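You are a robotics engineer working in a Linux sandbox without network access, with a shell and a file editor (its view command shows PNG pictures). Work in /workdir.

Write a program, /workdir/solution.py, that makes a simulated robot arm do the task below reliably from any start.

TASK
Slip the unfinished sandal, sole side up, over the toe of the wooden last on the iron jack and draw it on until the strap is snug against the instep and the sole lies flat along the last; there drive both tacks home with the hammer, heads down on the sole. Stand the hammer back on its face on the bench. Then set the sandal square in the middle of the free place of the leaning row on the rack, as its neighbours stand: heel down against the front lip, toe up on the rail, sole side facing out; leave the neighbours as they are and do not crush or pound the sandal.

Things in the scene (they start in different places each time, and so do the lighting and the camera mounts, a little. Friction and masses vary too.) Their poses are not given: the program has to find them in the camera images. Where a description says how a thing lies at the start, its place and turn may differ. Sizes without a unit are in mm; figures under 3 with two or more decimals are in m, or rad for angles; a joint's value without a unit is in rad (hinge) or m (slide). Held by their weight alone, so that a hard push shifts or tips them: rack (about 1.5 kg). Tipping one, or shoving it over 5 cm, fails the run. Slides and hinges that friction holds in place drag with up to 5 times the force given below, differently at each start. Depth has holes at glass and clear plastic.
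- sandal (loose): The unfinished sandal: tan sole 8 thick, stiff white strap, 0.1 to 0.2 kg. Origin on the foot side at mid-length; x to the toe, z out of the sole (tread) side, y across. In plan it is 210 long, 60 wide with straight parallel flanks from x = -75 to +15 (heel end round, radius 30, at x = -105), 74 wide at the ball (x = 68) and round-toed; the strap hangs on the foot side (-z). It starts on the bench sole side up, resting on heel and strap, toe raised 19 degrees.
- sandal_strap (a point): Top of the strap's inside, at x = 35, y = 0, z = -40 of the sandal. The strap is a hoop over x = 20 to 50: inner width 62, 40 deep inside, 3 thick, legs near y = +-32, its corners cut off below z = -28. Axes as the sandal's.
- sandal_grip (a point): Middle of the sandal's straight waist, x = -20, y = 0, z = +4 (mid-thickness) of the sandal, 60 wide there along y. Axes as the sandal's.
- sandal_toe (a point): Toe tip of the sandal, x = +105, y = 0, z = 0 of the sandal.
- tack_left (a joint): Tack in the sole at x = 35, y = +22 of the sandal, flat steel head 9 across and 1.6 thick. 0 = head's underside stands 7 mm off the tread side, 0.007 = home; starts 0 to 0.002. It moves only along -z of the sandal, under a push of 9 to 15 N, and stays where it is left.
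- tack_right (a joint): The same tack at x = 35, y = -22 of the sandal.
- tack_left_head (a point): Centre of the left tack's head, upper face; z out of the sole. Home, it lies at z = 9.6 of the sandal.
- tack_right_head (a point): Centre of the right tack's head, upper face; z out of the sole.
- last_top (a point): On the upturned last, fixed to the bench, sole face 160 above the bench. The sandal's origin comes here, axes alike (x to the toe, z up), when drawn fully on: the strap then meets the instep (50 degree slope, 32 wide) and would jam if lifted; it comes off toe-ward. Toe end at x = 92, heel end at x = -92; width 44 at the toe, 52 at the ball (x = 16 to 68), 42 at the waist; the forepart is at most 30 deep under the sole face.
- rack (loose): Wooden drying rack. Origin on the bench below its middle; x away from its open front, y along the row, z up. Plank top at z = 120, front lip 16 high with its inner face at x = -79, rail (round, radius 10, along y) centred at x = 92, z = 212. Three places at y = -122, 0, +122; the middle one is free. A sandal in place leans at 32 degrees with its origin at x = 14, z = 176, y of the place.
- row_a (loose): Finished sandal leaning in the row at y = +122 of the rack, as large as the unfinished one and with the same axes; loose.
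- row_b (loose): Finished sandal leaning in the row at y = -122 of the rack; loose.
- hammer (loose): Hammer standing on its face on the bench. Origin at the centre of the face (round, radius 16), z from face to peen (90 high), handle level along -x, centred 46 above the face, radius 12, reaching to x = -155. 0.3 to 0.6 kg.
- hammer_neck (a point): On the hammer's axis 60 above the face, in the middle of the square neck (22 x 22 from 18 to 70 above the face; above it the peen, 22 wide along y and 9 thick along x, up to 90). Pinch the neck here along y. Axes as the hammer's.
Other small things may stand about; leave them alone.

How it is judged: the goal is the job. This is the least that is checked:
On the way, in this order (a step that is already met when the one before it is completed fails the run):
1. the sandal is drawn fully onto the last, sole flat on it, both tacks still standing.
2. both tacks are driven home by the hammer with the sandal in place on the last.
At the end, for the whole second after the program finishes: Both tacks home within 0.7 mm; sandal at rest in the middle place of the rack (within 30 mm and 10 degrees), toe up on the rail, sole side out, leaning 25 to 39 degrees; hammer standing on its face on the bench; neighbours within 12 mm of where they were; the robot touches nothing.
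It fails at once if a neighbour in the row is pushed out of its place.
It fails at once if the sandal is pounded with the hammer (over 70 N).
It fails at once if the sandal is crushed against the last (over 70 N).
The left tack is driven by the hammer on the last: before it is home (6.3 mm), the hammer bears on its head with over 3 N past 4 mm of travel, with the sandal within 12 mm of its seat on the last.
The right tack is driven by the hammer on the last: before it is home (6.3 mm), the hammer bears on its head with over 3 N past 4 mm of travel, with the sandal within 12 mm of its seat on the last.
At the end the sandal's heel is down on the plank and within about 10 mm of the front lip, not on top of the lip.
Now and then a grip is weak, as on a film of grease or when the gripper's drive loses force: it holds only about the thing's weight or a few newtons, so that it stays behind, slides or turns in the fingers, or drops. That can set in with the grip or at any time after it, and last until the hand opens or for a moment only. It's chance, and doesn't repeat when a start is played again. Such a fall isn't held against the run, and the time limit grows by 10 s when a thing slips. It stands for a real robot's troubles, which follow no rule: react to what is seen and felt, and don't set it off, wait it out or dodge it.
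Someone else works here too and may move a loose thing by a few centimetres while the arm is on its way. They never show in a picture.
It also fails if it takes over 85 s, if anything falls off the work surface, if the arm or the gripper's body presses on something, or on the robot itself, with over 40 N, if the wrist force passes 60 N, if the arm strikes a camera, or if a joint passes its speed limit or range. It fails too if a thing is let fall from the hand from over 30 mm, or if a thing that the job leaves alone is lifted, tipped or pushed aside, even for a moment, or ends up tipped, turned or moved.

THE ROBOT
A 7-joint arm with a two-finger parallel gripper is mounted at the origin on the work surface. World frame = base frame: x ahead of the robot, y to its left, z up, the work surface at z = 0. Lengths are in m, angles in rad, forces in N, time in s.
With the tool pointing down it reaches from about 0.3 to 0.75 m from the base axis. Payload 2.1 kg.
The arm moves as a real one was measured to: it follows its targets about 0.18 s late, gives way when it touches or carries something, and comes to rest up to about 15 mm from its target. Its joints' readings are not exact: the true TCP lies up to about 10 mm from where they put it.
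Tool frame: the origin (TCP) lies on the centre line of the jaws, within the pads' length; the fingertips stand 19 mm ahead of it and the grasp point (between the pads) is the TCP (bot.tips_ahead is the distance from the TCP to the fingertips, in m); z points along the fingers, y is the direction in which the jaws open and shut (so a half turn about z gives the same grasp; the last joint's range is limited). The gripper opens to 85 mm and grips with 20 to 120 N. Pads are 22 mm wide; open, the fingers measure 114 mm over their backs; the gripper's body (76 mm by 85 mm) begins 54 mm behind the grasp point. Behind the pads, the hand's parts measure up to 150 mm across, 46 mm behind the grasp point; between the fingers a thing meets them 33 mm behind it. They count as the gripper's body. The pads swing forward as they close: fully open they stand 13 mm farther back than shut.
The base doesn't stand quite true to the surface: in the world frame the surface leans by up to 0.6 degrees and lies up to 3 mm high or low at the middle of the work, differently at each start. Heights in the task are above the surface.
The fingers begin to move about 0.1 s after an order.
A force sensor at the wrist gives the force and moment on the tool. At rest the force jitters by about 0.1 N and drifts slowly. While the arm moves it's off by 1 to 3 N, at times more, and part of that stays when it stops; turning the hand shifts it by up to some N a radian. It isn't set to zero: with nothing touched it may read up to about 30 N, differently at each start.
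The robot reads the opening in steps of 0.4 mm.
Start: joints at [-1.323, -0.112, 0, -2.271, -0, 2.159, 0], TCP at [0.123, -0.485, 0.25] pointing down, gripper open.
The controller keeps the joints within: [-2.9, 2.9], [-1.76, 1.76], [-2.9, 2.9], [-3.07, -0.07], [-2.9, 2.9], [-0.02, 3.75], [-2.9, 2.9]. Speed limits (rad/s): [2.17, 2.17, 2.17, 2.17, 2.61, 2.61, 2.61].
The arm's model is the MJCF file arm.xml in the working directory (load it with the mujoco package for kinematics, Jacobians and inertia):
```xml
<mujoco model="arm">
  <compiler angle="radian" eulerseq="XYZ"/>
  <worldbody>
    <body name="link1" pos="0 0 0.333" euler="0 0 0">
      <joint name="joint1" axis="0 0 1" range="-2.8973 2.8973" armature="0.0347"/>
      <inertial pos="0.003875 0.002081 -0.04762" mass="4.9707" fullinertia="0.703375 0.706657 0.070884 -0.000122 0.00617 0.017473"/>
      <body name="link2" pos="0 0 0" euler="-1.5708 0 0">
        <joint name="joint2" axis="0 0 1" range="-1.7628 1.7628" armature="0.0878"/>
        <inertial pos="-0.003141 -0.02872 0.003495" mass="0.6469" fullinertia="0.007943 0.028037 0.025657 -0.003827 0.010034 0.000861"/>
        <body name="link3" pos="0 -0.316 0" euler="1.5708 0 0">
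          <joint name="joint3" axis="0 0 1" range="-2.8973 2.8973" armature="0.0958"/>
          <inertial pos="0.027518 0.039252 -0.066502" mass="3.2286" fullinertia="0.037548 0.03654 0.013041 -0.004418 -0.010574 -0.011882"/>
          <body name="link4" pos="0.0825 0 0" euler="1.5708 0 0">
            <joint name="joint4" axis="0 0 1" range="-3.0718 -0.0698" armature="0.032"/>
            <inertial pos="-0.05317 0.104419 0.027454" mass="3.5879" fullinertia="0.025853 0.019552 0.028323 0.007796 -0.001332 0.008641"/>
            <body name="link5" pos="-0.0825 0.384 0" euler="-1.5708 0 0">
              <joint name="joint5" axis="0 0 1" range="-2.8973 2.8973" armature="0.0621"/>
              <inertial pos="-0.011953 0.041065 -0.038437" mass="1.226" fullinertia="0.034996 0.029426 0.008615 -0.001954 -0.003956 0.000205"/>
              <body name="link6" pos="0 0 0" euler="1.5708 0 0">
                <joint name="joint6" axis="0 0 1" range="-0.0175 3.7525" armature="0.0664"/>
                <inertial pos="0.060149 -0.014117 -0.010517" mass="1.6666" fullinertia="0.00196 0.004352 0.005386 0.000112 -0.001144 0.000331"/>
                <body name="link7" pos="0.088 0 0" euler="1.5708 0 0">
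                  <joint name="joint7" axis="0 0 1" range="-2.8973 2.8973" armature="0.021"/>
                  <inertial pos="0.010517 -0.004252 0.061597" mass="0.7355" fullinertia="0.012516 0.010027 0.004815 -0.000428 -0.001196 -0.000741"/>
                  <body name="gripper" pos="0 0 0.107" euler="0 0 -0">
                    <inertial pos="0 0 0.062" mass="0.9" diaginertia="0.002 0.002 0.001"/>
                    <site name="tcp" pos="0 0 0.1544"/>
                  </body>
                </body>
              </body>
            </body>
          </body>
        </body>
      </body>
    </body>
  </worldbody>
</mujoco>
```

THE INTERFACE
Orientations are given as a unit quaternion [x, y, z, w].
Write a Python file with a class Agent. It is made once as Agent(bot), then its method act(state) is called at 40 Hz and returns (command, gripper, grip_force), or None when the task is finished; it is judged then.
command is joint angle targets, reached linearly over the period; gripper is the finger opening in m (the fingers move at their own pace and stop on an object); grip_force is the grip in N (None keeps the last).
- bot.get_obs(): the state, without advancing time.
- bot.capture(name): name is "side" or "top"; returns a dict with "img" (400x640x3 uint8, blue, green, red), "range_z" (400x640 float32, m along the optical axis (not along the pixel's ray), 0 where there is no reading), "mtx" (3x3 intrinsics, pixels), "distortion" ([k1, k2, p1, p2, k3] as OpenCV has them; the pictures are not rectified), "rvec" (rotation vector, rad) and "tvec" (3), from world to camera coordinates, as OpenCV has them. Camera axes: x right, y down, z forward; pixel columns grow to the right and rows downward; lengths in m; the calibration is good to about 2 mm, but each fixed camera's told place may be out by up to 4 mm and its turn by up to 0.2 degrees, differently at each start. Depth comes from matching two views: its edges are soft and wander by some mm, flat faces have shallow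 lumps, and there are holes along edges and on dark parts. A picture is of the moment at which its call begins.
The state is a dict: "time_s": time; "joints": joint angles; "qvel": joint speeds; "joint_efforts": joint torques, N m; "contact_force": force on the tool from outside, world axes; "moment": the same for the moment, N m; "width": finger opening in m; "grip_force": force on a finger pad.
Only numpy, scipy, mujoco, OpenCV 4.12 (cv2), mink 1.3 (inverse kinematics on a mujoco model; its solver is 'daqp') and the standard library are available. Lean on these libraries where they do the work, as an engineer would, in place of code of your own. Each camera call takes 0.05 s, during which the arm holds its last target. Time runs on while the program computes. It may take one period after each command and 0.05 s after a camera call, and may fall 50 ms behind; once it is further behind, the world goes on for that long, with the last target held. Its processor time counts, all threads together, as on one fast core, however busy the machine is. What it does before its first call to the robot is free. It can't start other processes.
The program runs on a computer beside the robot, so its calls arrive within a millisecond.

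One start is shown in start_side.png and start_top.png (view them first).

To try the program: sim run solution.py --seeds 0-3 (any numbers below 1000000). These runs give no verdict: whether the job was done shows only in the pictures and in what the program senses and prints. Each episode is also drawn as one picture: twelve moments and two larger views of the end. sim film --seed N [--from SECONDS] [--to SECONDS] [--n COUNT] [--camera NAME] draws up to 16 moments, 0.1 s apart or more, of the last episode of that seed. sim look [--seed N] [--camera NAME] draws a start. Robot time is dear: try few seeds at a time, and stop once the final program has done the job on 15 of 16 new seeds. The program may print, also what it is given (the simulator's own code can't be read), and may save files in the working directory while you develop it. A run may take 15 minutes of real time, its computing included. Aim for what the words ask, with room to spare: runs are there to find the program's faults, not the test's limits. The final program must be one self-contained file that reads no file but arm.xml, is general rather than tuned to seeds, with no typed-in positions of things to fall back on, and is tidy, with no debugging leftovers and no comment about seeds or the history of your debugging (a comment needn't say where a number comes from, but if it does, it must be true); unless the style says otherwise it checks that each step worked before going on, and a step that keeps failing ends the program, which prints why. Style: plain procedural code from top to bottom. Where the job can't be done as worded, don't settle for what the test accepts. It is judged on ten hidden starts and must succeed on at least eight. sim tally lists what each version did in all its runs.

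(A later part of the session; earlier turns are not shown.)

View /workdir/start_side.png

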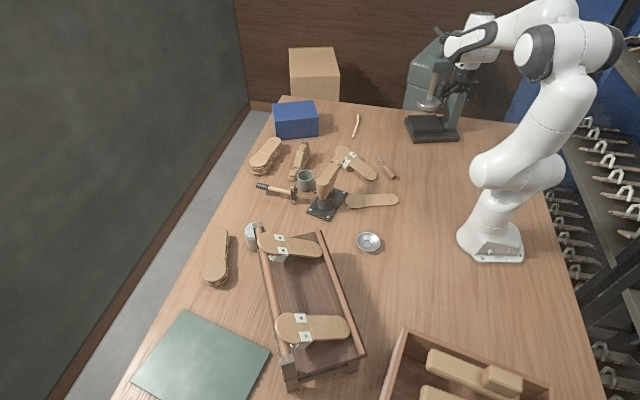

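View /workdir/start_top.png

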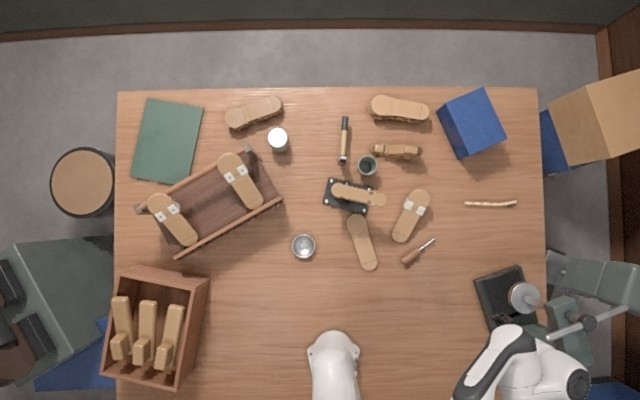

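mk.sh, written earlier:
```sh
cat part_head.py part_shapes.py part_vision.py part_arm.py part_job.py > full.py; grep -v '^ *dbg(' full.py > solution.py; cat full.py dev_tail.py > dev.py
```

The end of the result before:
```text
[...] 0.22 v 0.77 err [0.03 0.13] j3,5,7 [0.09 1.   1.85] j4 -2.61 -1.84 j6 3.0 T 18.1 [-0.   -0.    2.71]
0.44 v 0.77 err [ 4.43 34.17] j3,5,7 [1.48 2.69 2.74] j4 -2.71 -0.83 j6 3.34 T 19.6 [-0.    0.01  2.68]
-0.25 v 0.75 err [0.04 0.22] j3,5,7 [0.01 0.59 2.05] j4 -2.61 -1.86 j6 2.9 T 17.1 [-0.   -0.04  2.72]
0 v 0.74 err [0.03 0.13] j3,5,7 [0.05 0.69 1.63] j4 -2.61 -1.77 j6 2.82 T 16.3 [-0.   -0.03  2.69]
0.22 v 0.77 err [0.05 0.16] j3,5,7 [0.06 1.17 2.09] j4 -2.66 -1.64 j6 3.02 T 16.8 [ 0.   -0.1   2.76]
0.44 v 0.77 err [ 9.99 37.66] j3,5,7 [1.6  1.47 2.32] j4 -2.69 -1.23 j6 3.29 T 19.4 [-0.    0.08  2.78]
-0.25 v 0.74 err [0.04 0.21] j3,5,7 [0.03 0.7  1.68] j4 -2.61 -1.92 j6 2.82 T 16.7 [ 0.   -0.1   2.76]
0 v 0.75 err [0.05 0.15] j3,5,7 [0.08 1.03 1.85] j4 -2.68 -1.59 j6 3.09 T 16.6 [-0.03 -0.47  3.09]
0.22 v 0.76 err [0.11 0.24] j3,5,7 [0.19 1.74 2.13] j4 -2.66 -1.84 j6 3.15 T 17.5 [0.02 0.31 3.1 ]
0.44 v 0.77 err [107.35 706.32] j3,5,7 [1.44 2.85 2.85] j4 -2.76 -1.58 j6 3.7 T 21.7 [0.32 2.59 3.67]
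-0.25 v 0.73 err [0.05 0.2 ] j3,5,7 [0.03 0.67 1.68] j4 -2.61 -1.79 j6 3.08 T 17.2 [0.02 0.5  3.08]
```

```bash
cd /workdir; python - <<'E'
from ed import *
between('part_arm.py','def aim(','def halt','''def solve_step(r, solver, goal, limits):
    r.reach.set_target(mink.SE3.from_matrix(inv(r.base) @ goal @ TOOL))
    r.posture.set_target(0.97 * solver.q)
    solver.integrate_inplace(mink.solve_ik(solver, [r.reach, r.posture], DT, "daqp", damping=1e-8, limits=limits), DT)


def aim(r, goal, iterations=2):
    """Add the joint angles for `goal` to the plan."""
    for _ in range(iterations):
        solve_step(r, r.solver, goal, r.limits)
    r.goal = goal
    r.plan.append(r.solver.q)


def suits_wrist(r, goal):
    """Whether the arm reaches `goal` with the wrist well short of straight, where it would flip over."""
    bearing = np.arctan2(goal[1, 3], goal[0, 3])
    solver = mink.Configuration(r.model, np.array([bearing, 0.3, 0, -2.2, 0, 2.5, bearing - coordinates(goal)[3]]))
    for _ in range(6):
        solve_step(r, solver, goal, r.limits[:1])
    q = solver.q
    return gap(hand(r, q), goal)[0] < 0.002 and q[5] < 3.03 and abs(q[4]) < 1.2 and abs(q[2]) < 0.5


''')
ed('part_job.py',"def choose_way(grasps,","def choose_way(r, grasps,","choose_way(grasps, ways_to, r.sandal","choose_way(r, grasps, ways_to, r.sandal","choose_way(grasps, ways_to, r.hammer","choose_way(r, grasps, ways_to, r.hammer",
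'''    for i in np.argsort(bounds)[::-1][:10]:
''','''    hopeful = (i for i in np.argsort(bounds)[::-1] if bounds[i] > best and suits_wrist(r, grasps[i][2]))
    for i in islice(hopeful, 10):
''',"for lean in (0, 0.22, 0.44, -0.25) for opening in (0.083, 0.074)]","for lean in (0, 0.15, 0.3, -0.12, -0.3) for opening in (0.083, 0.076, 0.070)]",
"(-0.05, 0.005))","(-0.048, 0.005), (-0.058, 0.007))")
ed('part_head.py',"import chain","import chain, islice")
E
sh mk.sh; cat >> v.py <<'E'
T,C,S=load('3718');r=surveyed(C);r.sandal=C[6][4]['sandal'];print('struck grasp',clearance(hand_body(.085),[r.sandal@pose(-.02,0,z) for z in(.03,.026)],r.clutter),clearance(hand_body(.085),[r.sandal@pose(-.02,0,z) for z in(.03,.001)],r.clutter))
for x,y,yaw in((.41,-.3,.1),(.41,-.3,-.6),(.45,-.3,-.8),(.5,-.3,-.5),(.5,-.3,.4),(.56,-.38,-.5)): print(x,y,yaw,[suits_wrist(r,pose(x,y,.034,yaw,.33)@pose(-.02,lean=l)) for l in(-.3,-.12,0,.15,.3)])
E
OMP_NUM_THREADS=1 python v.py | sed 's/np.//g'
```

```text
3718 0.80 0.15 0.07 [ -58.    0.    7.    0. -120.   -0.] [-10.3   6.2  36. ] [  0.   0. 162.] room 6.8
3718 0.80 0.03 0.05 [    0.     -0.     68.  -3141.6     0.      0. ] [ 0.  0. 60.] [  0.   0. 100.] room 30.8
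2188 0.79 0.07 0.083 [-20.  -0.   1.   0.  -0.   0.] [-11.2  -4.4  36. ] [  0.    0.  155.3] room 72.7
2188 0.79 0.04 0.05 [   -0.     -0.     68.  -3141.6  -150.     -0. ] [ 0.  0. 60.] [  0.   0. 100.] room 29.4
5048 0.82 0.04 0.083 [  -20.     -0.      1.  -6283.2  -120.     -0. ] [-8.1  8.8 36. ] [  0.    0.  155.3] room 124.0
5048 0.82 0.04 0.05 [  -0.     0.    68.  3141.6   -0.    -0. ] [ 0.  0. 60.] [  0.   0. 100.] room 39.2
7630 0.60 0.36 0.083 [ -58.    0.    7.    0. -120.    0.] [-34.3   7.   28.5] [  0.    0.  169.6] room 13.4
7630 0.60 0.11 0.05 [  -0.     0.    68.  3141.6 -300.    -0. ] [ 0.  0. 60.] [  0.   0. 100.] room 20.9
3378 0.73 0.06 0.083 [-20.   0.   1.   0.  -0.   0.] [-11.5   3.3  36. ] [  0.    0.  155.3] room 100.2
3378 0.73 0.07 0.05 [  -0.     0.    68.  3141.6 -300.     0. ] [ 0.  0. 60.] [  0.   0. 100.] room 15.8
1809 0.79 0.05 0.083 [-20.   0.   1.   0.   0.   0.] [-11.2  -4.4  36. ] [  0.    0.  155.3] room 124.2
1809 0.79 0.05 0.05 [    0.      0.     68.  -3141.6    -0.     -0. ] [ 0.  0. 60.] [  0.   0. 100.] room 31.1
struck grasp -0.0007192857360975718 -0.005324944689825181
0.41 -0.3 0.1 [True_, True_, True_, False_, False_]
0.41 -0.3 -0.6 [True_, False_, False_, False_, False_]
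0.45 -0.3 -0.8 [True_, True_, False_, False_, False_]
0.5 -0.3 -0.5 [True_, True_, False_, False_, False_]
0.5 -0.3 0.4 [True_, True_, True_, True_, False_]
0.56 -0.38 -0.5 [True_, True_, True_, False_, False_]
```

```bash
cd /workdir; sed -i 's/q\[5\] < 3.03 and abs(q\[4\]) < 1.2/q[5] < 3.09 and abs(q[4]) < 1.1/' part_arm.py; sh mk.sh; time sim run dev.py --seeds 4,10,11,14,16 > o2.txt; grep -vE 'drawn|0.0 s' o2.txt
```

```text
seed 4: ran (51.27 s, 0.42 s of it while the program computed)
  peaks (forces smoothed over 0.04 s; joint_speed as a share of its limit): {'wrist_N': 24.98, 'joint_speed': 0.77}
  printed:
    log 7630
      1.1 s     . way 12.3 0.083 [-35.  -0.   2.   0.  -0.  -0.] [-88.2  18.   10.3]
      3.2 s     . again [1.17, 1.17]
      5.8 s     . pinched [34.8 -0.4 -2.6 -1.3 -0.6  0.3]
      7.0 s     . held [1.17, 1.12, 1.12] change [-1.2 -2.  -3.8  5.6 -4.9 -0.5] least grip 64
      7.0 s     .   now [33.7 -1.8 -6.5  4.9 -1.5 -0. ]
     10.1 s     . held [0.79, 0.72, 0.72] change [  5.4  -1.2   2.  -11.9  17.4   0.4] least grip 64
     10.1 s     .   now [38.9 -2.2 -4.1 -3.  -0.6  0.2]
     11.9 s     . touch [120.   -0.    0.4  -0.1   0.1  -0.6]
     15.5 s     . snug True [-2.1 -0.2  0.7 -0.9  0.5  0.7]
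     16.0 s     . way 1.1 0.05 [  -0.     0.    68.  3141.6 -300.    -0. ] [ 0.  0. 60.]
     18.3 s     . on last 1.50 [ 1.1 -1.  -0.  -5.2 -0.   0. ]
     18.3 s  the sandal is on the last
     18.3 s     . way 1.1 0.05 [  -0.     0.    68.  3141.6 -300.    -0. ] [ 0.  0. 60.]
     19.3 s     . again [0.77, 0.78, 0.44]
     19.3 s     . hammer moved 1.1 8
     21.3 s     . pinched [   19.6    -0.3   -66.  -3138.6  -299.5     2.3]
     22.0 s     . held [0.64, 0.59, 0.58] change [-0.7 -1.8 -1.8  9.3 36.8 -0.7] least grip 64
     23.9 s     . held [0.5, 0.46, 0.44] change [-2.9  2.9  0.6  9.9 25.6 -0.9] least grip 108
     26.6 s     . pressed travel 11.2 end -5.4 load 28.5 grip 117
     26.6 s  the left tack is home
     27.7 s     . held [0.54, 0.5, 0.52] change [-0.9  0.1 -1.6 -3.1 -9.6  0. ] least grip 108
     30.1 s     . pressed travel 7.5 end -0.4 load 28.4 grip 117
     30.1 s  the right tack is home
     32.0 s     . held [0.62, 0.55, 0.56] change [-2.1 -1.5 -4.4  7.4 21.6 -0.4] least grip 114
     33.4 s     . stood 2.0
     34.6 s     . again [0.8, 0.8, 0.36]
     34.6 s     . on last 1.47 [ 1.  -1.1 -0.  -4.  -0.   0. ]
     34.6 s  the hammer stands on the bench
     43.5 s     . held [1.14, 1.08, 1.08] change [ -0.5   1.3   2.2 -15.7 -26.8  -0.3] least grip 11
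     43.5 s     .   now [ 19.5   0.5   3.8 -12.3 240.   -2.9]
     43.5 s     . again [1.52, 1.52]
     44.5 s     . held [1.0, 0.93, 0.93] change [ -1.2  -0.9  -0.3   5.4 -10.1   0.8] least grip 65
     44.5 s     .   now [ 18.5  -0.7   2.9  -7.  237.3  -2.7]
     47.0 s     . plank True [-67.7  -0.2 119.7]
     48.4 s     . lip True [-74.9  -0.5 120.8]
     49.9 s     . placed 1.54 [ 14.1  -0.4 176.    1.1 563.6 -11.3]
     49.9 s  the sandal stands in the row
seed 10: ran (53.17 s, 0.67 s of it while the program computed)
  peaks (forces smoothed over 0.04 s; joint_speed as a share of its limit): {'wrist_N': 25.29, 'joint_speed': 0.75}
  printed:
    log 2188
      1.2 s     . way 16.0 0.083 [-20.   0.   1.   0.   0.   0.] [-11.2  -4.4  36. ]
      3.7 s     . again [1.07, 1.07]
      5.3 s     . pinched [ 21.1   5.4  -2.4 -43.   -0.8 -13.5]
      6.5 s     . pinched [ 20.5   1.1  -1.2 -17.4   0.5  -4.9]
      7.3 s     . held [1.21, 1.15, 1.17] change [ -2.   -1.5  -2.7   6.  -11.9  -1.7] least grip 0
      7.3 s     .   now [ 18.5  -0.9  -4.5 -16.7  -0.5  -6. ]
     11.0 s     . held [0.74, 0.68, 0.68] change [ 4.9  1.   1.7  8.8 32.2 -0.3] least grip 64
     11.0 s     .   now [22.8  0.6 -2.6 -6.3  0.9 -6. ]
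     13.1 s     . touch [120.3   0.2  -1.3   0.9   0.6   0.9]
     16.6 s     . snug True [-0.6  0.2 -1.2 -0.6  0.2  0.6]
     17.2 s     . way 12.2 0.05 [  -0.     0.    68.  3141.6 -150.    -0. ] [ 0.  0. 60.]
     19.9 s     . on last 1.56 [ 0.8 -0.7 -0.  -3.5  0.   0. ]
     19.9 s  the sandal is on the last
     19.9 s     . way 12.2 0.05 [  -0.     0.    68.  3141.6 -150.    -0. ] [ 0.  0. 60.]
     20.9 s     . again [0.56, 0.56, 0.27]
     20.9 s     . hammer moved 0.8 11
     22.9 s     . pinched [    9.9    -1.5   -68.  -3151.5  -149.4    -1. ]
     23.6 s     . held [0.52, 0.45, 0.45] change [ 0.2 -0.4  1.1  2.8  4.1 -0.1] least grip 64
     25.6 s     . held [0.77, 0.72, 0.71] change [ 1.1 -2.6 -3.1 -4.2  2.5  0.3] least grip 108
     28.1 s     . pressed travel 10.8 end -4.9 load 28.0 grip 115
     28.1 s  the left tack is home
     29.2 s     . held [0.64, 0.57, 0.58] change [ 0.5 -1.9 -4.3 -5.7 -3.8  0.3] least grip 108
     31.6 s     . pressed travel 6.5 end -0.2 load 28.2 grip 115
     31.6 s  the right tack is home
     33.4 s     . held [0.51, 0.45, 0.42] change [ -0.8  -1.3  -3.1  -2.  -17.9   0.1] least grip 112
     34.8 s     . stood 1.7
     36.0 s     . again [0.52, 0.54, 0.29]
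     36.0 s     . on last 1.52 [ 0.6 -0.7 -0.  -3.8 -0.   0. ]
     36.0 s  the hammer stands on the bench
     45.4 s     . held [1.12, 1.06, 1.06] change [  1.    0.    2.8  -2.6 -15.4   0.9] least grip 64
     45.4 s     .   now [ 21.2  -0.8   4.5  -0.  244.5  -2.6]
     45.4 s     . again [1.53, 1.54]
     46.4 s     . held [1.07, 1.01, 1.03] change [-1.1 -0.7  0.1 12.2 -5.4  0.1] least grip 64
     46.4 s     .   now [ 20.1  -0.7   4.3  10.9 243.4  -3. ]
     48.9 s     . plank True [-67.6   0.2 119.4]
     50.3 s     . lip True [-74.9   0.4 120.7]
     51.8 s     . placed 1.54 [ 14.3   0.5 176.2   6.5 568.4 -16.5]
     51.8 s  the sandal stands in the row
seed 11: ran (47.38 s, 0.53 s of it while the program computed)
  peaks (forces smoothed over 0.04 s; joint_speed as a share of its limit): {'wrist_N': 25.87, 'joint_speed': 0.81}
  printed:
    log 5048
      1.2 s     . way 16.0 0.083 [-20.   0.   1.   0.  -0.   0.] [-8.1  8.8 36. ]
      3.2 s     . again [1.13, 1.12]
      4.8 s     . pinched [19.5 -1.3 -1.8  1.4 -1.1 -0. ]
      5.6 s     . held [1.15, 1.09, 1.09] change [ -0.2  -0.4  -0.6  -0.6 -11.3   0.6] least grip 64
      5.6 s     .   now [19.3 -0.7 -2.7  4.2 -2.9  0.3]
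      7.6 s     . held [0.8, 0.75, 0.75] change [  2.6   0.7  -0.3 -15.1   2.7   0.5] least grip 64
      7.6 s     .   now [22.   0.2 -2.6 -8.1 -3.   0.6]
      9.4 s     . touch [120.2  -0.1   0.2  -0.6  -0.2  -1.3]
     13.0 s     . snug True [-0.1  0.5  0.5 -1.   0.6  0.6]
     13.5 s     . way 16.0 0.05 [  -0.     0.    68.  3141.6    0.    -0. ] [ 0.  0. 60.]
     15.3 s     . on last 1.54 [ 1.6 -1.  -0.   7.5  0.   0. ]
     15.3 s  the sandal is on the last
     15.3 s     . way 16.0 0.05 [  -0.     0.    68.  3141.6    0.    -0. ] [ 0.  0. 60.]
     16.3 s     . again [0.7, 0.71, 0.34]
     16.3 s     . hammer moved 1.6 8
     18.3 s     . pinched [  -0.1    1.6  -68.8 3126.7    0.4    0.3]
     19.0 s     . held [0.81, 0.7, 0.76] change [-0.7 -0.5 -4.6 -2.2 29.1  0.1] least grip 64
     20.9 s     . held [0.78, 0.66, 0.71] change [  0.4  -2.   -0.6   4.1 -13.3   0.3] least grip 108
     23.4 s     . pressed travel 8.0 end -1.6 load 28.4 grip 110
     23.4 s  the left tack is home
     24.5 s     . held [0.81, 0.72, 0.73] change [ 0.1 -1.9 -2.5  4.8 -8.6  0.4] least grip 108
     26.9 s     . pressed travel 6.3 end -0.2 load 28.0 grip 110
     26.9 s  the right tack is home
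     28.8 s     . held [0.89, 0.82, 0.8] change [  2.3  -0.6  -0.5  -0.2 -22.7   0. ] least grip 108
     30.3 s     . stood 1.9
     31.5 s     . again [0.72, 0.72, 0.32]
     31.5 s     . on last 1.09 [ 1.6 -1.2 -0.  10.4  0.  -0. ]
     31.5 s  the hammer stands on the bench
     39.5 s     . held [1.07, 1.01, 1.01] change [ -2.5  -1.    1.6  10.1 -22.9  -0.2] least grip 64
     39.5 s     .   now [ 17.4  -1.4   3.   11.6 240.4  -3.8]
     39.5 s     . again [1.53, 1.53]
     40.5 s     . held [1.01, 0.96, 0.94] change [-0.7  0.2  0.3  1.1 -6.3 -1. ] least grip 64
     40.5 s     .   now [ 16.5  -0.1   3.1  13.9 237.9  -4.6]
     43.0 s     . plank True [-67.6  -0.  119.8]
     44.5 s     . lip True [-74.8  -0.1 120.9]
     46.0 s     . placed 1.51 [ 14.5  -0.2 175.6  10.5 569.8 -32.2]
     46.0 s  the sandal stands in the row
seed 14: ran (49.43 s, 0.57 s of it while the program computed)
  peaks (forces smoothed over 0.04 s; joint_speed as a share of its limit): {'wrist_N': 25.12, 'joint_speed': 0.8}
  printed:
    log 4173
      1.3 s     . way 13.6 0.083 [  -3.    0.    1.    0. -120.   -0.] [ 16.7 -11.   46.6]
      3.4 s     . again [0.55, 0.55]
      5.2 s     . pinched [  2.3  -0.8  -1.3   4.  119.1   0.2]
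      6.2 s     . held [0.73, 0.68, 0.67] change [ -0.3   0.5   1.2  -4.1 -10.4  -1.7] least grip 64
      6.2 s     .   now [  2.1   0.1  -0.4   5.4 118.1  -0.7]
      8.1 s     . held [0.79, 0.73, 0.71] change [ 1.  -0.4 -1.3 14.5  0.1 -0.2] least grip 65
      8.1 s     .   now [  3.1  -0.3  -1.7  18.5 118.1  -0.9]
     13.7 s     . snug True [-1.2 -0.2  0.6 -0.3  1.2  0.5]
     14.2 s     . way 16.0 0.05 [    0.      0.     68.  -3141.6     0.      0. ] [ 0.  0. 60.]
     16.1 s     . on last 1.68 [  1.2  -1.4   0.  -25.    0.   -0. ]
     16.1 s  the sandal is on the last
     16.1 s     . way 16.0 0.05 [    0.      0.     68.  -3141.6     0.      0. ] [ 0.  0. 60.]
     17.1 s     . again [0.67, 0.66, 0.42]
     17.1 s     . hammer moved 0.9 5
     19.1 s     . pinched [   -0.1    -1.1   -68.7 -3143.7     0.3     0.2]
     19.8 s     . held [0.78, 0.71, 0.72] change [ 0.1 -1.   0.2  5.8 13.6 -0. ] least grip 65
     21.8 s     . held [0.62, 0.59, 0.67] change [   5.2   -4.2   -4.     3.8 -108.4    0.1] least grip 107
     24.9 s     . pressed travel 7.9 end -5.5 load 28.5 grip 111
     24.9 s  the left tack is home
     26.0 s     . held [0.97, 0.87, 0.84] change [-4.5  2.2 -2.9  6.9 77.7 -0.2] least grip 107
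     29.1 s     . pressed travel 8.0 end -2.8 load 28.5 grip 111
     29.1 s  the right tack is home
     31.1 s     . held [0.91, 0.74, 0.84] change [-0.6  0.2 -3.1  1.4 39.6  0.1] least grip 107
     32.4 s     . stood 2.0
     33.6 s     . again [0.8, 0.8, 0.45]
     33.6 s     . on last 1.68 [  1.3  -1.3   0.  -25.1   0.   -0. ]
     33.6 s  the hammer stands on the bench
     41.6 s     . held [1.01, 0.94, 0.95] change [ -0.5  -0.9   0.3  14.4 -10.7   0.3] least grip 65
     41.6 s     .   now [ 19.6  -0.9   2.5  12.4 246.7  -2.7]
     41.6 s     . again [1.54, 1.54]
     42.6 s     . held [1.1, 1.04, 1.04] change [ -1.2  -0.2  -0.2  -0.2 -18.1  -0.4] least grip 65
     42.6 s     .   now [ 18.4  -0.3   1.7  16.2 242.   -4. ]
     45.1 s     . plank True [-67.7   0.1 118.8]
     46.5 s     . lip True [-74.7   0.2 120. ]
     48.0 s     . placed 1.56 [ 14.    1.  175.7  -8.5 556.6  -5. ]
     48.0 s  the sandal stands in the row
seed 16: ran (49.05 s, 0.35 s of it while the program computed)
  peaks (forces smoothed over 0.04 s; joint_speed as a share of its limit): {'wrist_N': 24.56, 'joint_speed': 0.78}; upsets: ['sandal was moved 20 mm at 2.1 s']
  printed:
    log 3718
      1.3 s     . way 7.9 0.07 [  -58.     -0.      7.  -6283.2  -120.     -0. ] [-10.2   6.2  36. ]
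      3.2 s     . again [1.21, 1.22]
      3.2 s  the sandal has been moved
      3.2 s     . way -0.8 0.07 [-48.  -0.   5.  -0.  -0.   0.] [-10.2   6.3  36. ]
      4.3 s     . again [1.12, 1.12]
      5.8 s     . pinched [48.6 -1.9 -6.  22.  -1.2  8. ]
      6.6 s     . held [1.26, 1.19, 1.21] change [ 0.4  1.7  3.2 -2.8  0.5  0.2] least grip 64
      6.6 s     .   now [49.   2.2 -2.5 21.3 -2.4  8.3]
      9.2 s     . held [0.83, 0.77, 0.77] change [  4.6  -0.3  -4.4 -17.   -7.6   0.4] least grip 64
      9.2 s     .   now [54.1  0.2 -6.5  7.1 -3.3  8.6]
     11.0 s     . touch [120.1   0.    1.3  -0.8   1.    1. ]
     14.4 s     . snug True [0.8 0.1 1.7 0.2 0.9 0.7]
     14.9 s     . way 16.0 0.05 [  -0.     0.    68.  3141.6    0.    -0. ] [ 0.  0. 60.]
     17.1 s     . on last 0.91 [ 5.5  0.6  0.  11.7  0.   0. ]
     17.1 s  the sandal is on the last
     17.1 s     . way 16.0 0.05 [  -0.     0.    68.  3141.6    0.    -0. ] [ 0.  0. 60.]
     18.1 s     . again [0.77, 0.77, 0.33]
     18.1 s     . hammer moved 1.0 6
     20.1 s     . pinched [    0.3    -3.8   -68.8 -3141.4     0.6     1.2]
     20.8 s     . held [0.83, 0.67, 0.81] change [-0.5 -0.4  1.  -2.   0.2  0.2] least grip 64
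     22.5 s     . held [0.64, 0.58, 0.59] change [  0.9   0.6   2.8  -5.8 -31.3   0.1] least grip 108
     25.0 s     . pressed travel 6.7 end -1.3 load 28.3 grip 110
     25.0 s  the left tack is home
     26.0 s     . held [0.76, 0.74, 0.75] change [  0.    0.9   1.1  -5.8 -12.1   0.1] least grip 108
     28.4 s     . pressed travel 7.0 end -0.1 load 28.2 grip 110
     28.4 s  the right tack is home
     30.2 s     . held [0.77, 0.7, 0.71] change [  0.8   0.1   1.1  -6.2 -33.4   0.1] least grip 108
     31.7 s     . stood 1.5
     32.9 s     . again [0.74, 0.74, 0.29]
     32.9 s     . on last 0.94 [ 5.6  0.9  0.  11.9  0.  -0. ]
     32.9 s  the hammer stands on the bench
     41.4 s     . held [1.13, 1.07, 1.07] change [ -3.7  -1.6   1.1   3.9 -15.8  -2.4] least grip 64
     41.4 s     .   now [ 16.1  -2.1   2.6   4.5 244.1  -5. ]
     41.4 s     . again [1.54, 1.53]
     42.4 s     . held [1.13, 1.06, 1.07] change [ -1.2  -0.5   0.    1.1 -16.   -1.7] least grip 64
     42.4 s     .   now [ 14.9  -1.    2.1   6.  238.4  -6.6]
     44.8 s     . plank True [-67.6   0.2 119.4]
     46.1 s     . lip True [-74.9   0.7 120.6]
     47.6 s     . placed 1.55 [ 13.7   1.  175.2   2.3 557.  -10. ]
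     47.6 s  the sandal stands in the row
5 run

real	7m18.937s
user	0m0.075s
sys	0m0.017s
```

```bash
cd /workdir; cat > v.py <<'E'
from ov import *
r=[]
def near(C,t): return min(range(4,len(C)-1,2),key=lambda i:abs(C[i][2]['time_s']-t))
T,C,S=load('4173');i=near(C,21.8);V=views(C,i);H=at(C[i]);P=H@inv(HAMMER_GRASP)
r.append(np.hstack([crop(C[i+k],V[k],apply(P,np.array([-.06,0,.04])),[(apply(P,HAMMER.edges[::2,:3]),(0,0,255))],h=40,s=6) for k in(0,1)]))
T,C,S=load('3718')
for t in(5.8,17.1):
  i=near(C,t);V=views(C,i);P=C[i][4]['sandal']
  r.append(np.hstack([crop(C[i+k],V[k],P[:3,3],[(apply(P,SANDAL.edges[::2,:3]),(0,0,255))],h=40,s=6) for k in(0,1)]))
V=[make_view([C[k][1]],C[4][4]['levels'][C[k][0]]) for k in(0,2)];P=C[4][4]['last']
r.append(np.hstack([crop(C[2*k],V[k],P[:3,3],[(apply(P,LAST.edges[:,:3]),(0,0,255))],h=40,s=6) for k in(0,1)]))
sheet(r,2)
from lib import plot
out=[]
for L,a,b in(('7630',23.9,30.5),('2188',25.6,32),('3718',2.5,8)):
  T,C,S=load(L);T=[x for x in T if a<x[0]['time_s']<b];g=lambda k:np.array([x[0][k] for x in T]);t=g('time_s')
  out+=[('F',t,g('contact_force')-g('contact_force')[0]),('z',t,[x[2][2,3]*1e3 for x in T]),('grip',t,g('grip_force').clip(100,130) if L!='3718' else g('grip_force').clip(0,3))]
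plot(out,'pics/t.png',H=150)
E
python v.py
```

View /workdir/pics/s.png

View /workdir/pics/t.png

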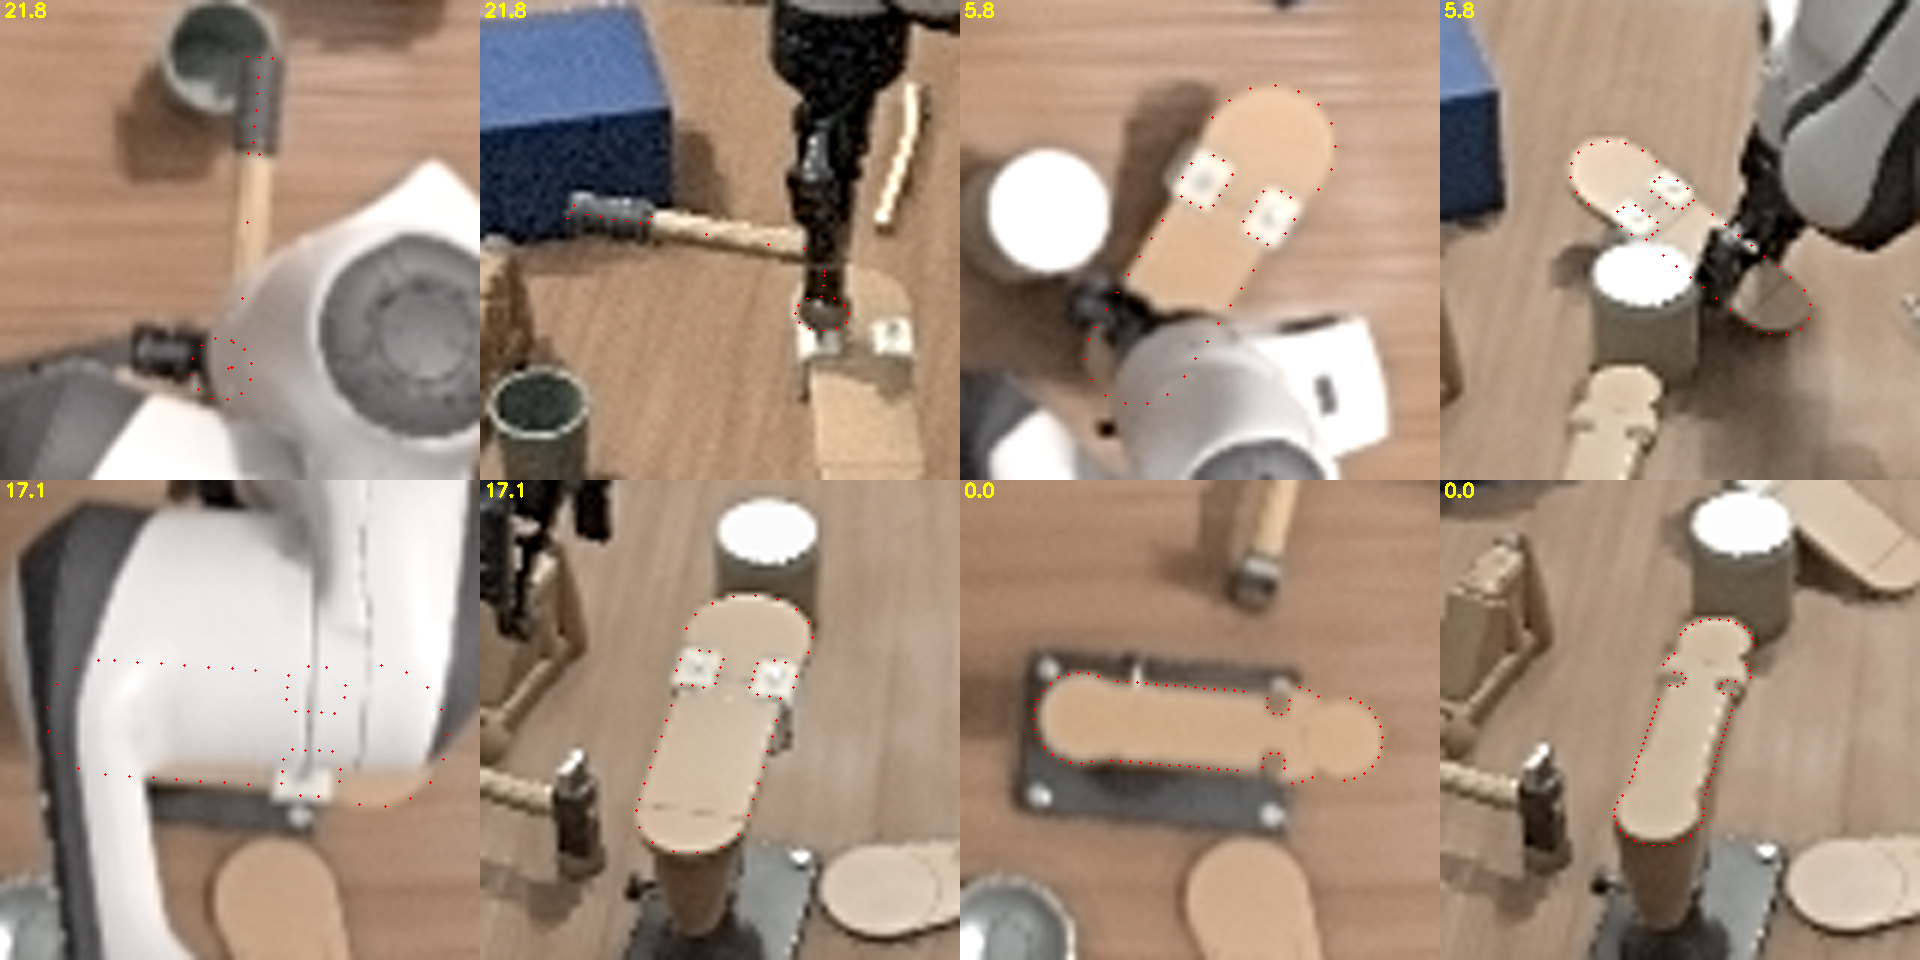

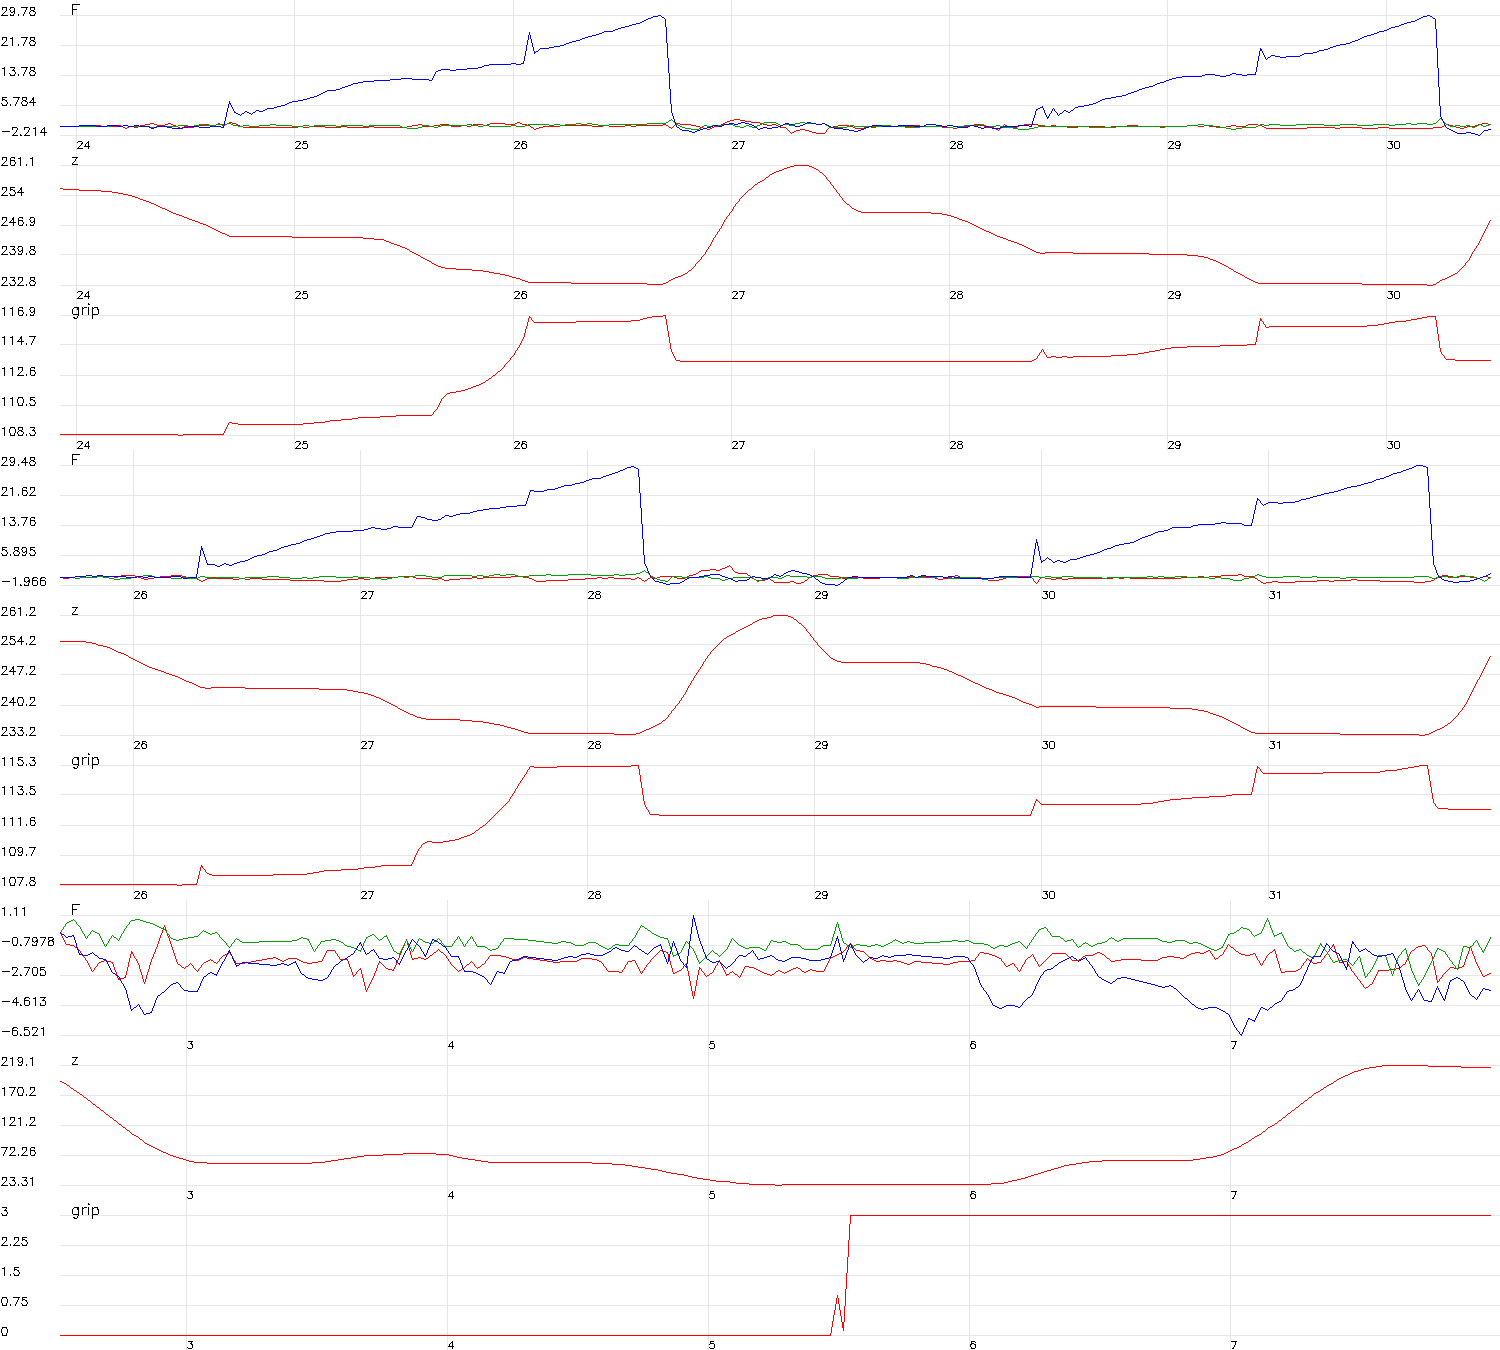

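```bash
cd /workdir; python - <<'E'
from ed import *
ed('part_job.py',"SOLE_SKIN = grid(range(-100, 101, 10), (-35, 35), (4,))\n","","apply(r.last, SOLE_SKIN)","apply(r.last, SANDAL.edges[:, :3])",
"0.025 * abs(lean) + 0.3 * (0.05","0.04 * abs(lean) + 0.2 * (0.05",
"(0.05 * abs(x + 0.02) + 0.008 * abs(lean) + 0.4 * (0.083 - opening)","(0.03 * abs(x + 0.02) + 0.005 * abs(lean) + 0.25 * (0.083 - opening)",
"yield 0.02 * abs(back - 0.012)","yield 0.015 * abs(back - 0.012)",
"+ [0.06, 0, 0]","+ [0.15, 0, 0]","limit = 28","limit = 26",
'''def draw_snug(r):
    """Lay the sole on the last, pull the strap against the instep, and let go."""''','''def draw_snug(r):
    """Lay the sole on the last, pull the strap against the instep, and let go. True if the instep was felt."""''',
'''    yield from fingers(r, 0.085, soft=soft)
    r.held = None
''','''    snug = snug and abs((inv(r.last) @ hand(r) @ r.held)[0, 3]) < 0.007
    yield from fingers(r, 0.085, soft=soft)
    r.held = None
    return snug
''',"def is_seated(r):","def is_seated(r, within):","x < 0.006 and abs(y) < 0.0045","x < within and abs(y) < 0.005",
"            yield from draw_snug(r)\n","            snug = yield from draw_snug(r)\n","if is_seated(r):","if is_seated(r, 0.009 if snug else 0.003):","not is_seated(r):","not is_seated(r, 0.010):")
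E
sh mk.sh; cat > hv.py <<'E'
from sv import *
import solution as so,re
data=[]
for f in sorted(glob.glob('logs/*.pkl')):
    L=f[5:-4]
    if L in('3378','252','3053'): continue
    T,C,S=load(L)
    ref=None
    for i in range(4,len(C)-1,2):
        if C[i][2]['width']>.03: 
            if ref is not None: break
            continue
        if C[i][2]['grip_force']<50: break
        V=views(C,i);H=at(C[i])
        if ref is None:
            m=[s for t,s in S if abs(t-C[i][2]['time_s'])<.01 and 'pinched' in s]
            if not m: break
            ref=pose(*np.array(m[0].split('[')[1][:-1].split(),float)/1e3);b0=C[i][3]
            if L in('1457','3348','1809'): ref=inv(H)@fit(V,HAMMER,fit(V,HAMMER,upright(H@inv(HAMMER_GRASP)),STANDING),STANDING)
            new=L in('7630','2188','5048','4173','3718')
        else: data.append((L,V,C[i][2],b0,ref,new))
def run(name,th):
    out=[]
    for L,V,st,b0,ref,new in data:
        R.model.qpos0[:]=-JOINT_ERROR*new;R.base=b0;R.state=st;R.held=ref;now,sl,tu=see_held(R,V,th);out.append(np.r_[sl*1e3,rotvec_of((now@inv(ref))[:3,:3])[1]*1e3])
    o=np.array(out);print(name,len(o),'mean',o.mean(0),'sd',o.std(0),'max',abs(o).max(0),[(data[k][0],round(data[k][2]['time_s']),round(o[k,3])) for k in np.argsort(-abs(o[:,3]))[:4]])
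run('cur',HAMMER)
base=HAMMER.edges[:-28]
for pol,n,wp in((0,4,1),(0,10,1),(-1,10,1),(0,10,0)):
    run((pol,n,wp),shape(np.vstack([base,both_sides(line((-151, 0, 46), (-110, 0, 46), 10, (0, 1, 0), pol, radius=12),line((-100, 0, 46), (-25, 0, 46), n, (0, 1, 0), wp, radius=9))]),**HAMMER.points))
E
OMP_NUM_THREADS=1 python hv.py
```

```text
cur 44 mean [-0.   0.1  0.7 17.4] sd [ 2.3  1.9  3.9 42.5] max [  7.6   5.3  11.8 149. ] [('3348', 29, 149), ('3348', 19, 134), ('3348', 25, 126), ('1809', 22, 119)]
(0, 4, 1) 44 mean [-0.4 -0.1 -1.   7.8] sd [ 3.2  1.9  3.6 41.3] max [ 13.    5.1  11.3 212. ] [('3348', 19, 212), ('1809', 28, 95), ('1809', 22, -91), ('1809', 24, 85)]
(0, 10, 1) 44 mean [-0.6 -0.2 -0.6  4.8] sd [ 3.3  2.1  3.  26.3] max [11.5  5.6  9.3 93.2] [('1809', 24, 93), ('1809', 22, -73), ('3348', 19, 64), ('1809', 28, -50)]
(-1, 10, 1) 44 mean [-0.3 -0.   0.9 17.2] sd [ 2.5  2.2  3.1 35.1] max [  7.5   5.3  12.1 149.4] [('3348', 29, 149), ('3348', 21, 116), ('3348', 25, 111), ('3348', 19, 80)]
(0, 10, 0) 44 mean [-0.5 -0.  -0.6  5.9] sd [ 3.5  2.   3.4 38.6] max [ 12.2   5.   10.8 207.6] [('3348', 19, 208), ('1809', 24, 85), ('1809', 22, -84), ('1809', 28, -53)]
```

```bash
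cd /workdir; sed -i "s/^    ref=None$/    ref=None;R.model.qpos0[:]=-JOINT_ERROR*(L in('7630','2188','5048','4173','3718'))/" hv.py; OMP_NUM_THREADS=1 python hv.py
```

```text
cur 44 mean [ 0.6 -0.7 -0.4  1.9] sd [ 1.1  1.2  1.6 14.8] max [ 2.9  2.9  5.1 37.9] [('7630', 22, -38), ('5048', 19, -31), ('3718', 30, 29), ('3718', 23, 29)]
(0, 4, 1) 44 mean [ 0.6 -0.8 -0.5 -0.1] sd [ 1.   1.2  1.6 12.9] max [ 2.5  3.2  4.5 37.9] [('7630', 22, -38), ('3718', 30, 30), ('5048', 19, -28), ('7630', 32, -24)]
(0, 10, 1) 44 mean [ 0.7 -1.1  0.3  5. ] sd [ 1.   1.3  1.5 13.7] max [ 3.1  3.8  3.8 41.5] [('5048', 29, 41), ('7630', 22, -33), ('3718', 30, 31), ('7630', 32, -25)]
(-1, 10, 1) 44 mean [ 0.7 -0.9  0.4  6.4] sd [ 1.2  1.4  1.4 14.7] max [ 3.2  3.7  3.8 41.5] [('5048', 29, 41), ('7630', 22, -33), ('3718', 23, 33), ('3718', 30, 32)]
(0, 10, 0) 44 mean [ 0.7 -0.9 -0.1  3. ] sd [ 1.   1.4  1.5 12.8] max [ 2.5  3.4  3.9 41.4] [('7630', 22, -41), ('3718', 30, 28), ('7630', 32, -26), ('3348', 29, 24)]
```

```bash
cd /workdir && sh mk.sh && wc -l solution.py && cat part_head.py part_arm.py
```

```bash
cd /workdir && cat part_job.py | head -420
```

```bash
cd /workdir && cat part_job.py | tail -n +421; cat dev_tail.py; cat mk.sh
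```

```bash
cd /workdir && cat part_shapes.py part_vision.py
```

```text
1199 solution.py
"""Draw a sandal onto the last, drive its two tacks with the hammer, and stand it in the rack.

Poses are 4x4 matrices in the bench frame: the world frame, levelled so that the bench is z = 0.
Shapes are written in mm, everything else in m, rad, N and s. Steps that take time are generators,
which yield one command a period.
"""
from collections import deque
from itertools import chain, islice
from types import SimpleNamespace

import cv2
import mink
import mujoco
import numpy as np
from scipy.spatial.transform import Rotation

cv2.setNumThreads(1)

DT = 0.025
UP = np.array([0.0, 0.0, 1.0])


class Failed(Exception):
    """The job can't go on; the message says why."""


class Setback(Exception):
    """A step went wrong in a way that another try may mend."""


# ---------------------------------------------------------------- poses

def turn(rotvec):
    return cv2.Rodrigues(np.asarray(rotvec, float))[0]


def rotvec_of(R):
    return Rotation.from_matrix(R).as_rotvec()


def pose(x=0.0, y=0.0, z=0.0, yaw=0.0, lean=0.0, roll=0.0):
    """A positive lean raises the x axis."""
    T = np.eye(4)
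    T[:3, :3] = turn([0, 0, yaw]) @ turn([0, -lean, 0]) @ turn([roll, 0, 0])
    T[:3, 3] = x, y, z
    return T


def inv(T):
    return np.linalg.inv(T)


def apply(T, points):
    return points @ T[:3, :3].T + T[:3, 3]


def shifted(T, offset):
    return pose(*offset) @ T


def yaw_of(T):
    return np.arctan2(T[1, 0], T[0, 0])


def lean_of(T):
    return np.arcsin(np.clip(T[2, 0], -1, 1))


def gap(A, B):
    """Distance and angle between two poses."""
    return np.linalg.norm(A[:3, 3] - B[:3, 3]), np.linalg.norm(rotvec_of(A[:3, :3] @ B[:3, :3].T))


# ---------------------------------------------------------------- moving

# The arm's own controller: springs and dampers in the joints and at the flange, against dry friction.
JOINT_SPRING = np.diag([40.0, 30, 50, 25, 35, 25, 10])
JOINT_DAMPER = np.diag([4.0, 6, 5, 5, 3, 2, 1])
FLANGE_SPRING = np.diag([400.0, 400, 400, 15, 15, 15])
FLANGE_DAMPER = np.diag([37.0, 37, 37, 2, 2, 2])
FRICTION = np.array([0.7, 1.1, 0.8, 1.0, 0.75, 0.58, 0.49])
# True angle less reading, fitted to where the cameras saw held things and where the fingertips touched.
JOINT_ERROR = np.array([-7.5, -3.6, 13.1, -6.6, 23.2, -16.7, -16.3]) / 1000
TOP_SPEED = 0.7 * np.array([2.17, 2.17, 2.17, 2.17, 2.61, 2.61, 2.61])
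SENSOR_TO_TCP = 0.2614
SOFT_SPRING = 900.0
VERTICAL = np.outer(UP, UP)

# "Hand" poses are the TCP's, with z up the fingers, so that pose(x, y, z) points straight down.
TOOL = pose(roll=np.pi)


def make_robot(bot):
    model = mujoco.MjModel.from_xml_path("arm.xml")
    model.qpos0[:] = -JOINT_ERROR
    state = bot.get_obs()
    q = np.array(state["joints"])
    r = SimpleNamespace(bot=bot, state=state, model=model, data=mujoco.MjData(model),
                        solver=mink.Configuration(model, q),
                        limits=[mink.ConfigurationLimit(model, min_distance_from_limits=0.05),
                                mink.VelocityLimit(model, {f"joint{n + 1}": 0.55 * TOP_SPEED[n] for n in range(7)})],
                        reach=mink.FrameTask("tcp", "site", position_cost=1.0, orientation_cost=0.3),
                        posture=mink.PostureTask(model, cost=[0, 0, 0.002, 0, 0.0008, 0, 0]),
                        plan=deque([q] * 7, maxlen=7), trim=np.zeros(7), forces=deque(maxlen=4),
                        base=np.eye(4), opening=0.085, grip=40.0)
    r.goal = hand(r)
    r.forces.append(np.array(state["contact_force"]))
    return r


def hand(r, joints=None):
    """The hand's pose in the bench frame, by the joint readings."""
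    r.data.qpos[:] = r.state["joints"] if joints is None else joints
    mujoco.mj_kinematics(r.model, r.data)
    T = np.eye(4)
    T[:3, :3], T[:3, 3] = r.data.site_xmat[0].reshape(3, 3), r.data.site_xpos[0]
    return r.base @ T @ TOOL


def force(r, periods=2):
    return np.mean(list(r.forces)[-periods:], axis=0)


def solve_step(r, solver, goal, limits):
    r.reach.set_target(mink.SE3.from_matrix(inv(r.base) @ goal @ TOOL))
    r.posture.set_target(0.97 * solver.q)
    solver.integrate_inplace(mink.solve_ik(solver, [r.reach, r.posture], DT, "daqp", damping=1e-8, limits=limits), DT)


def aim(r, goal, iterations=2):
    """Add the joint angles for `goal` to the plan."""
    for _ in range(iterations):
        solve_step(r, r.solver, goal, r.limits)
    r.goal = goal
    r.plan.append(r.solver.q)


def suits_wrist(r, goal):
    """Whether the arm reaches `goal` with the wrist well short of straight, where it would flip over."""
    bearing = np.arctan2(goal[1, 3], goal[0, 3])
    solver = mink.Configuration(r.model, np.array([bearing, 0.3, 0, -2.2, 0, 2.5, bearing - coordinates(goal)[3]]))
    for _ in range(6):
        solve_step(r, solver, goal, r.limits[:1])
    q = solver.q
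    return gap(hand(r, q), goal)[0] < 0.002 and q[5] < 3.09 and abs(q[4]) < 1.1 and abs(q[2]) < 0.5


def halt(r, beyond=0.0):
    """Make the place where the hand is now, or one a step `beyond` it, the goal."""
    aim(r, shifted(r.goal, hand(r)[:3, 3] + beyond - r.goal[:3, 3]), 8)
    r.plan.extend([r.solver.q] * r.plan.maxlen)


def tick(r, goal, soft=None):
    """One period of tracking `goal`, with the arm's lag, damping and friction fed forward.

    Along the directions onto which `soft` projects the hand is a plain spring; in the others its error is
    integrated away."""
    aim(r, goal)
    plan = np.array(r.plan)
    speed = (plan[-1] - plan[-3]) / (2 * DT)
    acceleration = np.clip((plan[-1] - 2 * plan[-2] + plan[-3]) / DT ** 2, -8, 8)

    q = np.array(r.state["joints"])
    hand(r)
    mujoco.mj_comPos(r.model, r.data)
    mujoco.mj_makeM(r.model, r.data)
    J, flange, inertial = np.zeros((6, 7)), np.zeros((6, 7)), np.zeros(7)
    mujoco.mj_jacSite(r.model, r.data, J[:3], J[3:], 0)
    mujoco.mj_jac(r.model, r.data, flange[:3], flange[3:], r.data.xpos[-1], r.model.nbody - 1)
    mujoco.mj_mulM(r.model, r.data, inertial, acceleration)
    spring = JOINT_SPRING + flange.T @ FLANGE_SPRING @ flange
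    damper = JOINT_DAMPER + flange.T @ FLANGE_DAMPER @ flange

    error = 0.7 * plan[1] + 0.3 * plan[2] - q
    drift = (plan[2] - plan[1]) / DT - r.state["qvel"]
    soft = np.zeros((3, 3)) if soft is None else soft
    give = soft @ J[:3] @ error
    free = np.linalg.pinv(J)[:, :3] @ soft @ J[:3]
    given = free @ error
    error -= given
    ahead = error + 0.095 * (drift - free @ drift)
    r.trim = np.clip(r.trim + 3.5 * DT * spring @ np.clip(error, -0.01, 0.01), -6 * FRICTION, 6 * FRICTION)
    friction = 0.9 * FRICTION * np.tanh(speed / 0.015 + ahead / 0.0012)
    torque = inertial + damper @ speed + friction + r.trim + 0.45 * spring @ ahead + J[:3].T @ (SOFT_SPRING * give)
    command = plan[-2] - given + np.linalg.solve(spring, torque)
    yield command, r.opening, r.grip
    r.forces.append(np.array(r.state["contact_force"]))


def coordinates(T):
    """x, y, z, yaw, lean and roll, the yaw on the turn that the last joint can follow."""
    bearing = np.arctan2(T[1, 3], T[0, 3])
    yaw = bearing + (yaw_of(T) - bearing + np.pi) % (2 * np.pi) - np.pi
    return np.r_[T[:3, 3], yaw, lean_of(T), np.arctan2(T[2, 1], T[2, 2])]


def path(r, goals, speed):
    """A pose a period through the goals, on smooth straight legs that overlap a little."""
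    points = np.array([coordinates(T) for T in (r.goal, *goals)])
    legs = np.diff(points, axis=0)
    lengths = np.linalg.norm(legs[:, :3], axis=1)
    swings = np.diff(np.arctan2(points[:, 1], points[:, 0]))
    turns = np.max(abs(np.c_[legs[:, 3:], legs[:, 3] - swings]), axis=1)
    times = np.max([lengths / speed, np.sqrt(lengths / 0.25), turns / 1.0, np.sqrt(turns / 1.1)], axis=0) + 0.1
    begins = np.r_[0, np.cumsum(times[:-1] - 0.45 * np.minimum(times[:-1], times[1:]))]
    t, pace = 0.0, 1.0
    while t < begins[-1] + times[-1]:
        t += pace * DT
        s = np.clip((t - begins) / times, 0, 1)
        yield pose(*(points[0] + (s ** 3 * (10 - 15 * s + 6 * s * s)) @ legs))
        haste = np.max(abs(r.plan[-1] - r.plan[-2]) / DT / TOP_SPEED)
        pace = np.clip(pace / max(haste, 0.95), 0.1, 1)


def move(r, *goals, speed=0.35):
    for goal in path(r, goals, speed):
        yield from tick(r, goal)


def hold(r, seconds, soft=None):
    for _ in range(round(seconds / DT)):
        yield from tick(r, r.goal, soft)


def move_guarded(r, goal, speed, limit, soft=None, pad_limit=np.inf):
    """Move straight to `goal`, but stop if the force changes by `limit` or a pad is touched. True if it got there."""
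    zero = force(r, 4)
    for step in chain(path(r, [goal], speed), [goal] * 6):
        yield from tick(r, step, soft)
        if np.linalg.norm(force(r) - zero) > limit or r.state["grip_force"] > pad_limit:
            halt(r)
            return False
    return True


def feel(r, direction, distance, speed, limit, soft=None):
    """Creep along `direction` until something pushes back with `limit`. True if something did."""
    soft = np.outer(direction, direction) if soft is None else soft
    zero, start = force(r, 4), hand(r)[:3, 3]
    for n in range(round((distance + (limit + 6) / SOFT_SPRING) / speed / DT) + 10):
        yield from tick(r, shifted(r.goal, direction * speed * DT * min((n + 1) / 6, 1)), soft)
        touched = (zero - force(r)) @ direction > limit
        if touched or (hand(r)[:3, 3] - start) @ direction > distance:
            break
    halt(r)
    return touched


def fingers(r, opening, grip=None, soft=None):
    """Order an opening and wait until the fingers stand still."""
    r.opening, r.grip = opening, grip or r.grip
    widths = deque(maxlen=5)
    for n in range(60):
        yield from tick(r, r.goal, soft)
        widths.append(r.state["width"])
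        if n >= 10 and np.ptp(widths) < 0.0005:
            break
    return widths[-1]
```

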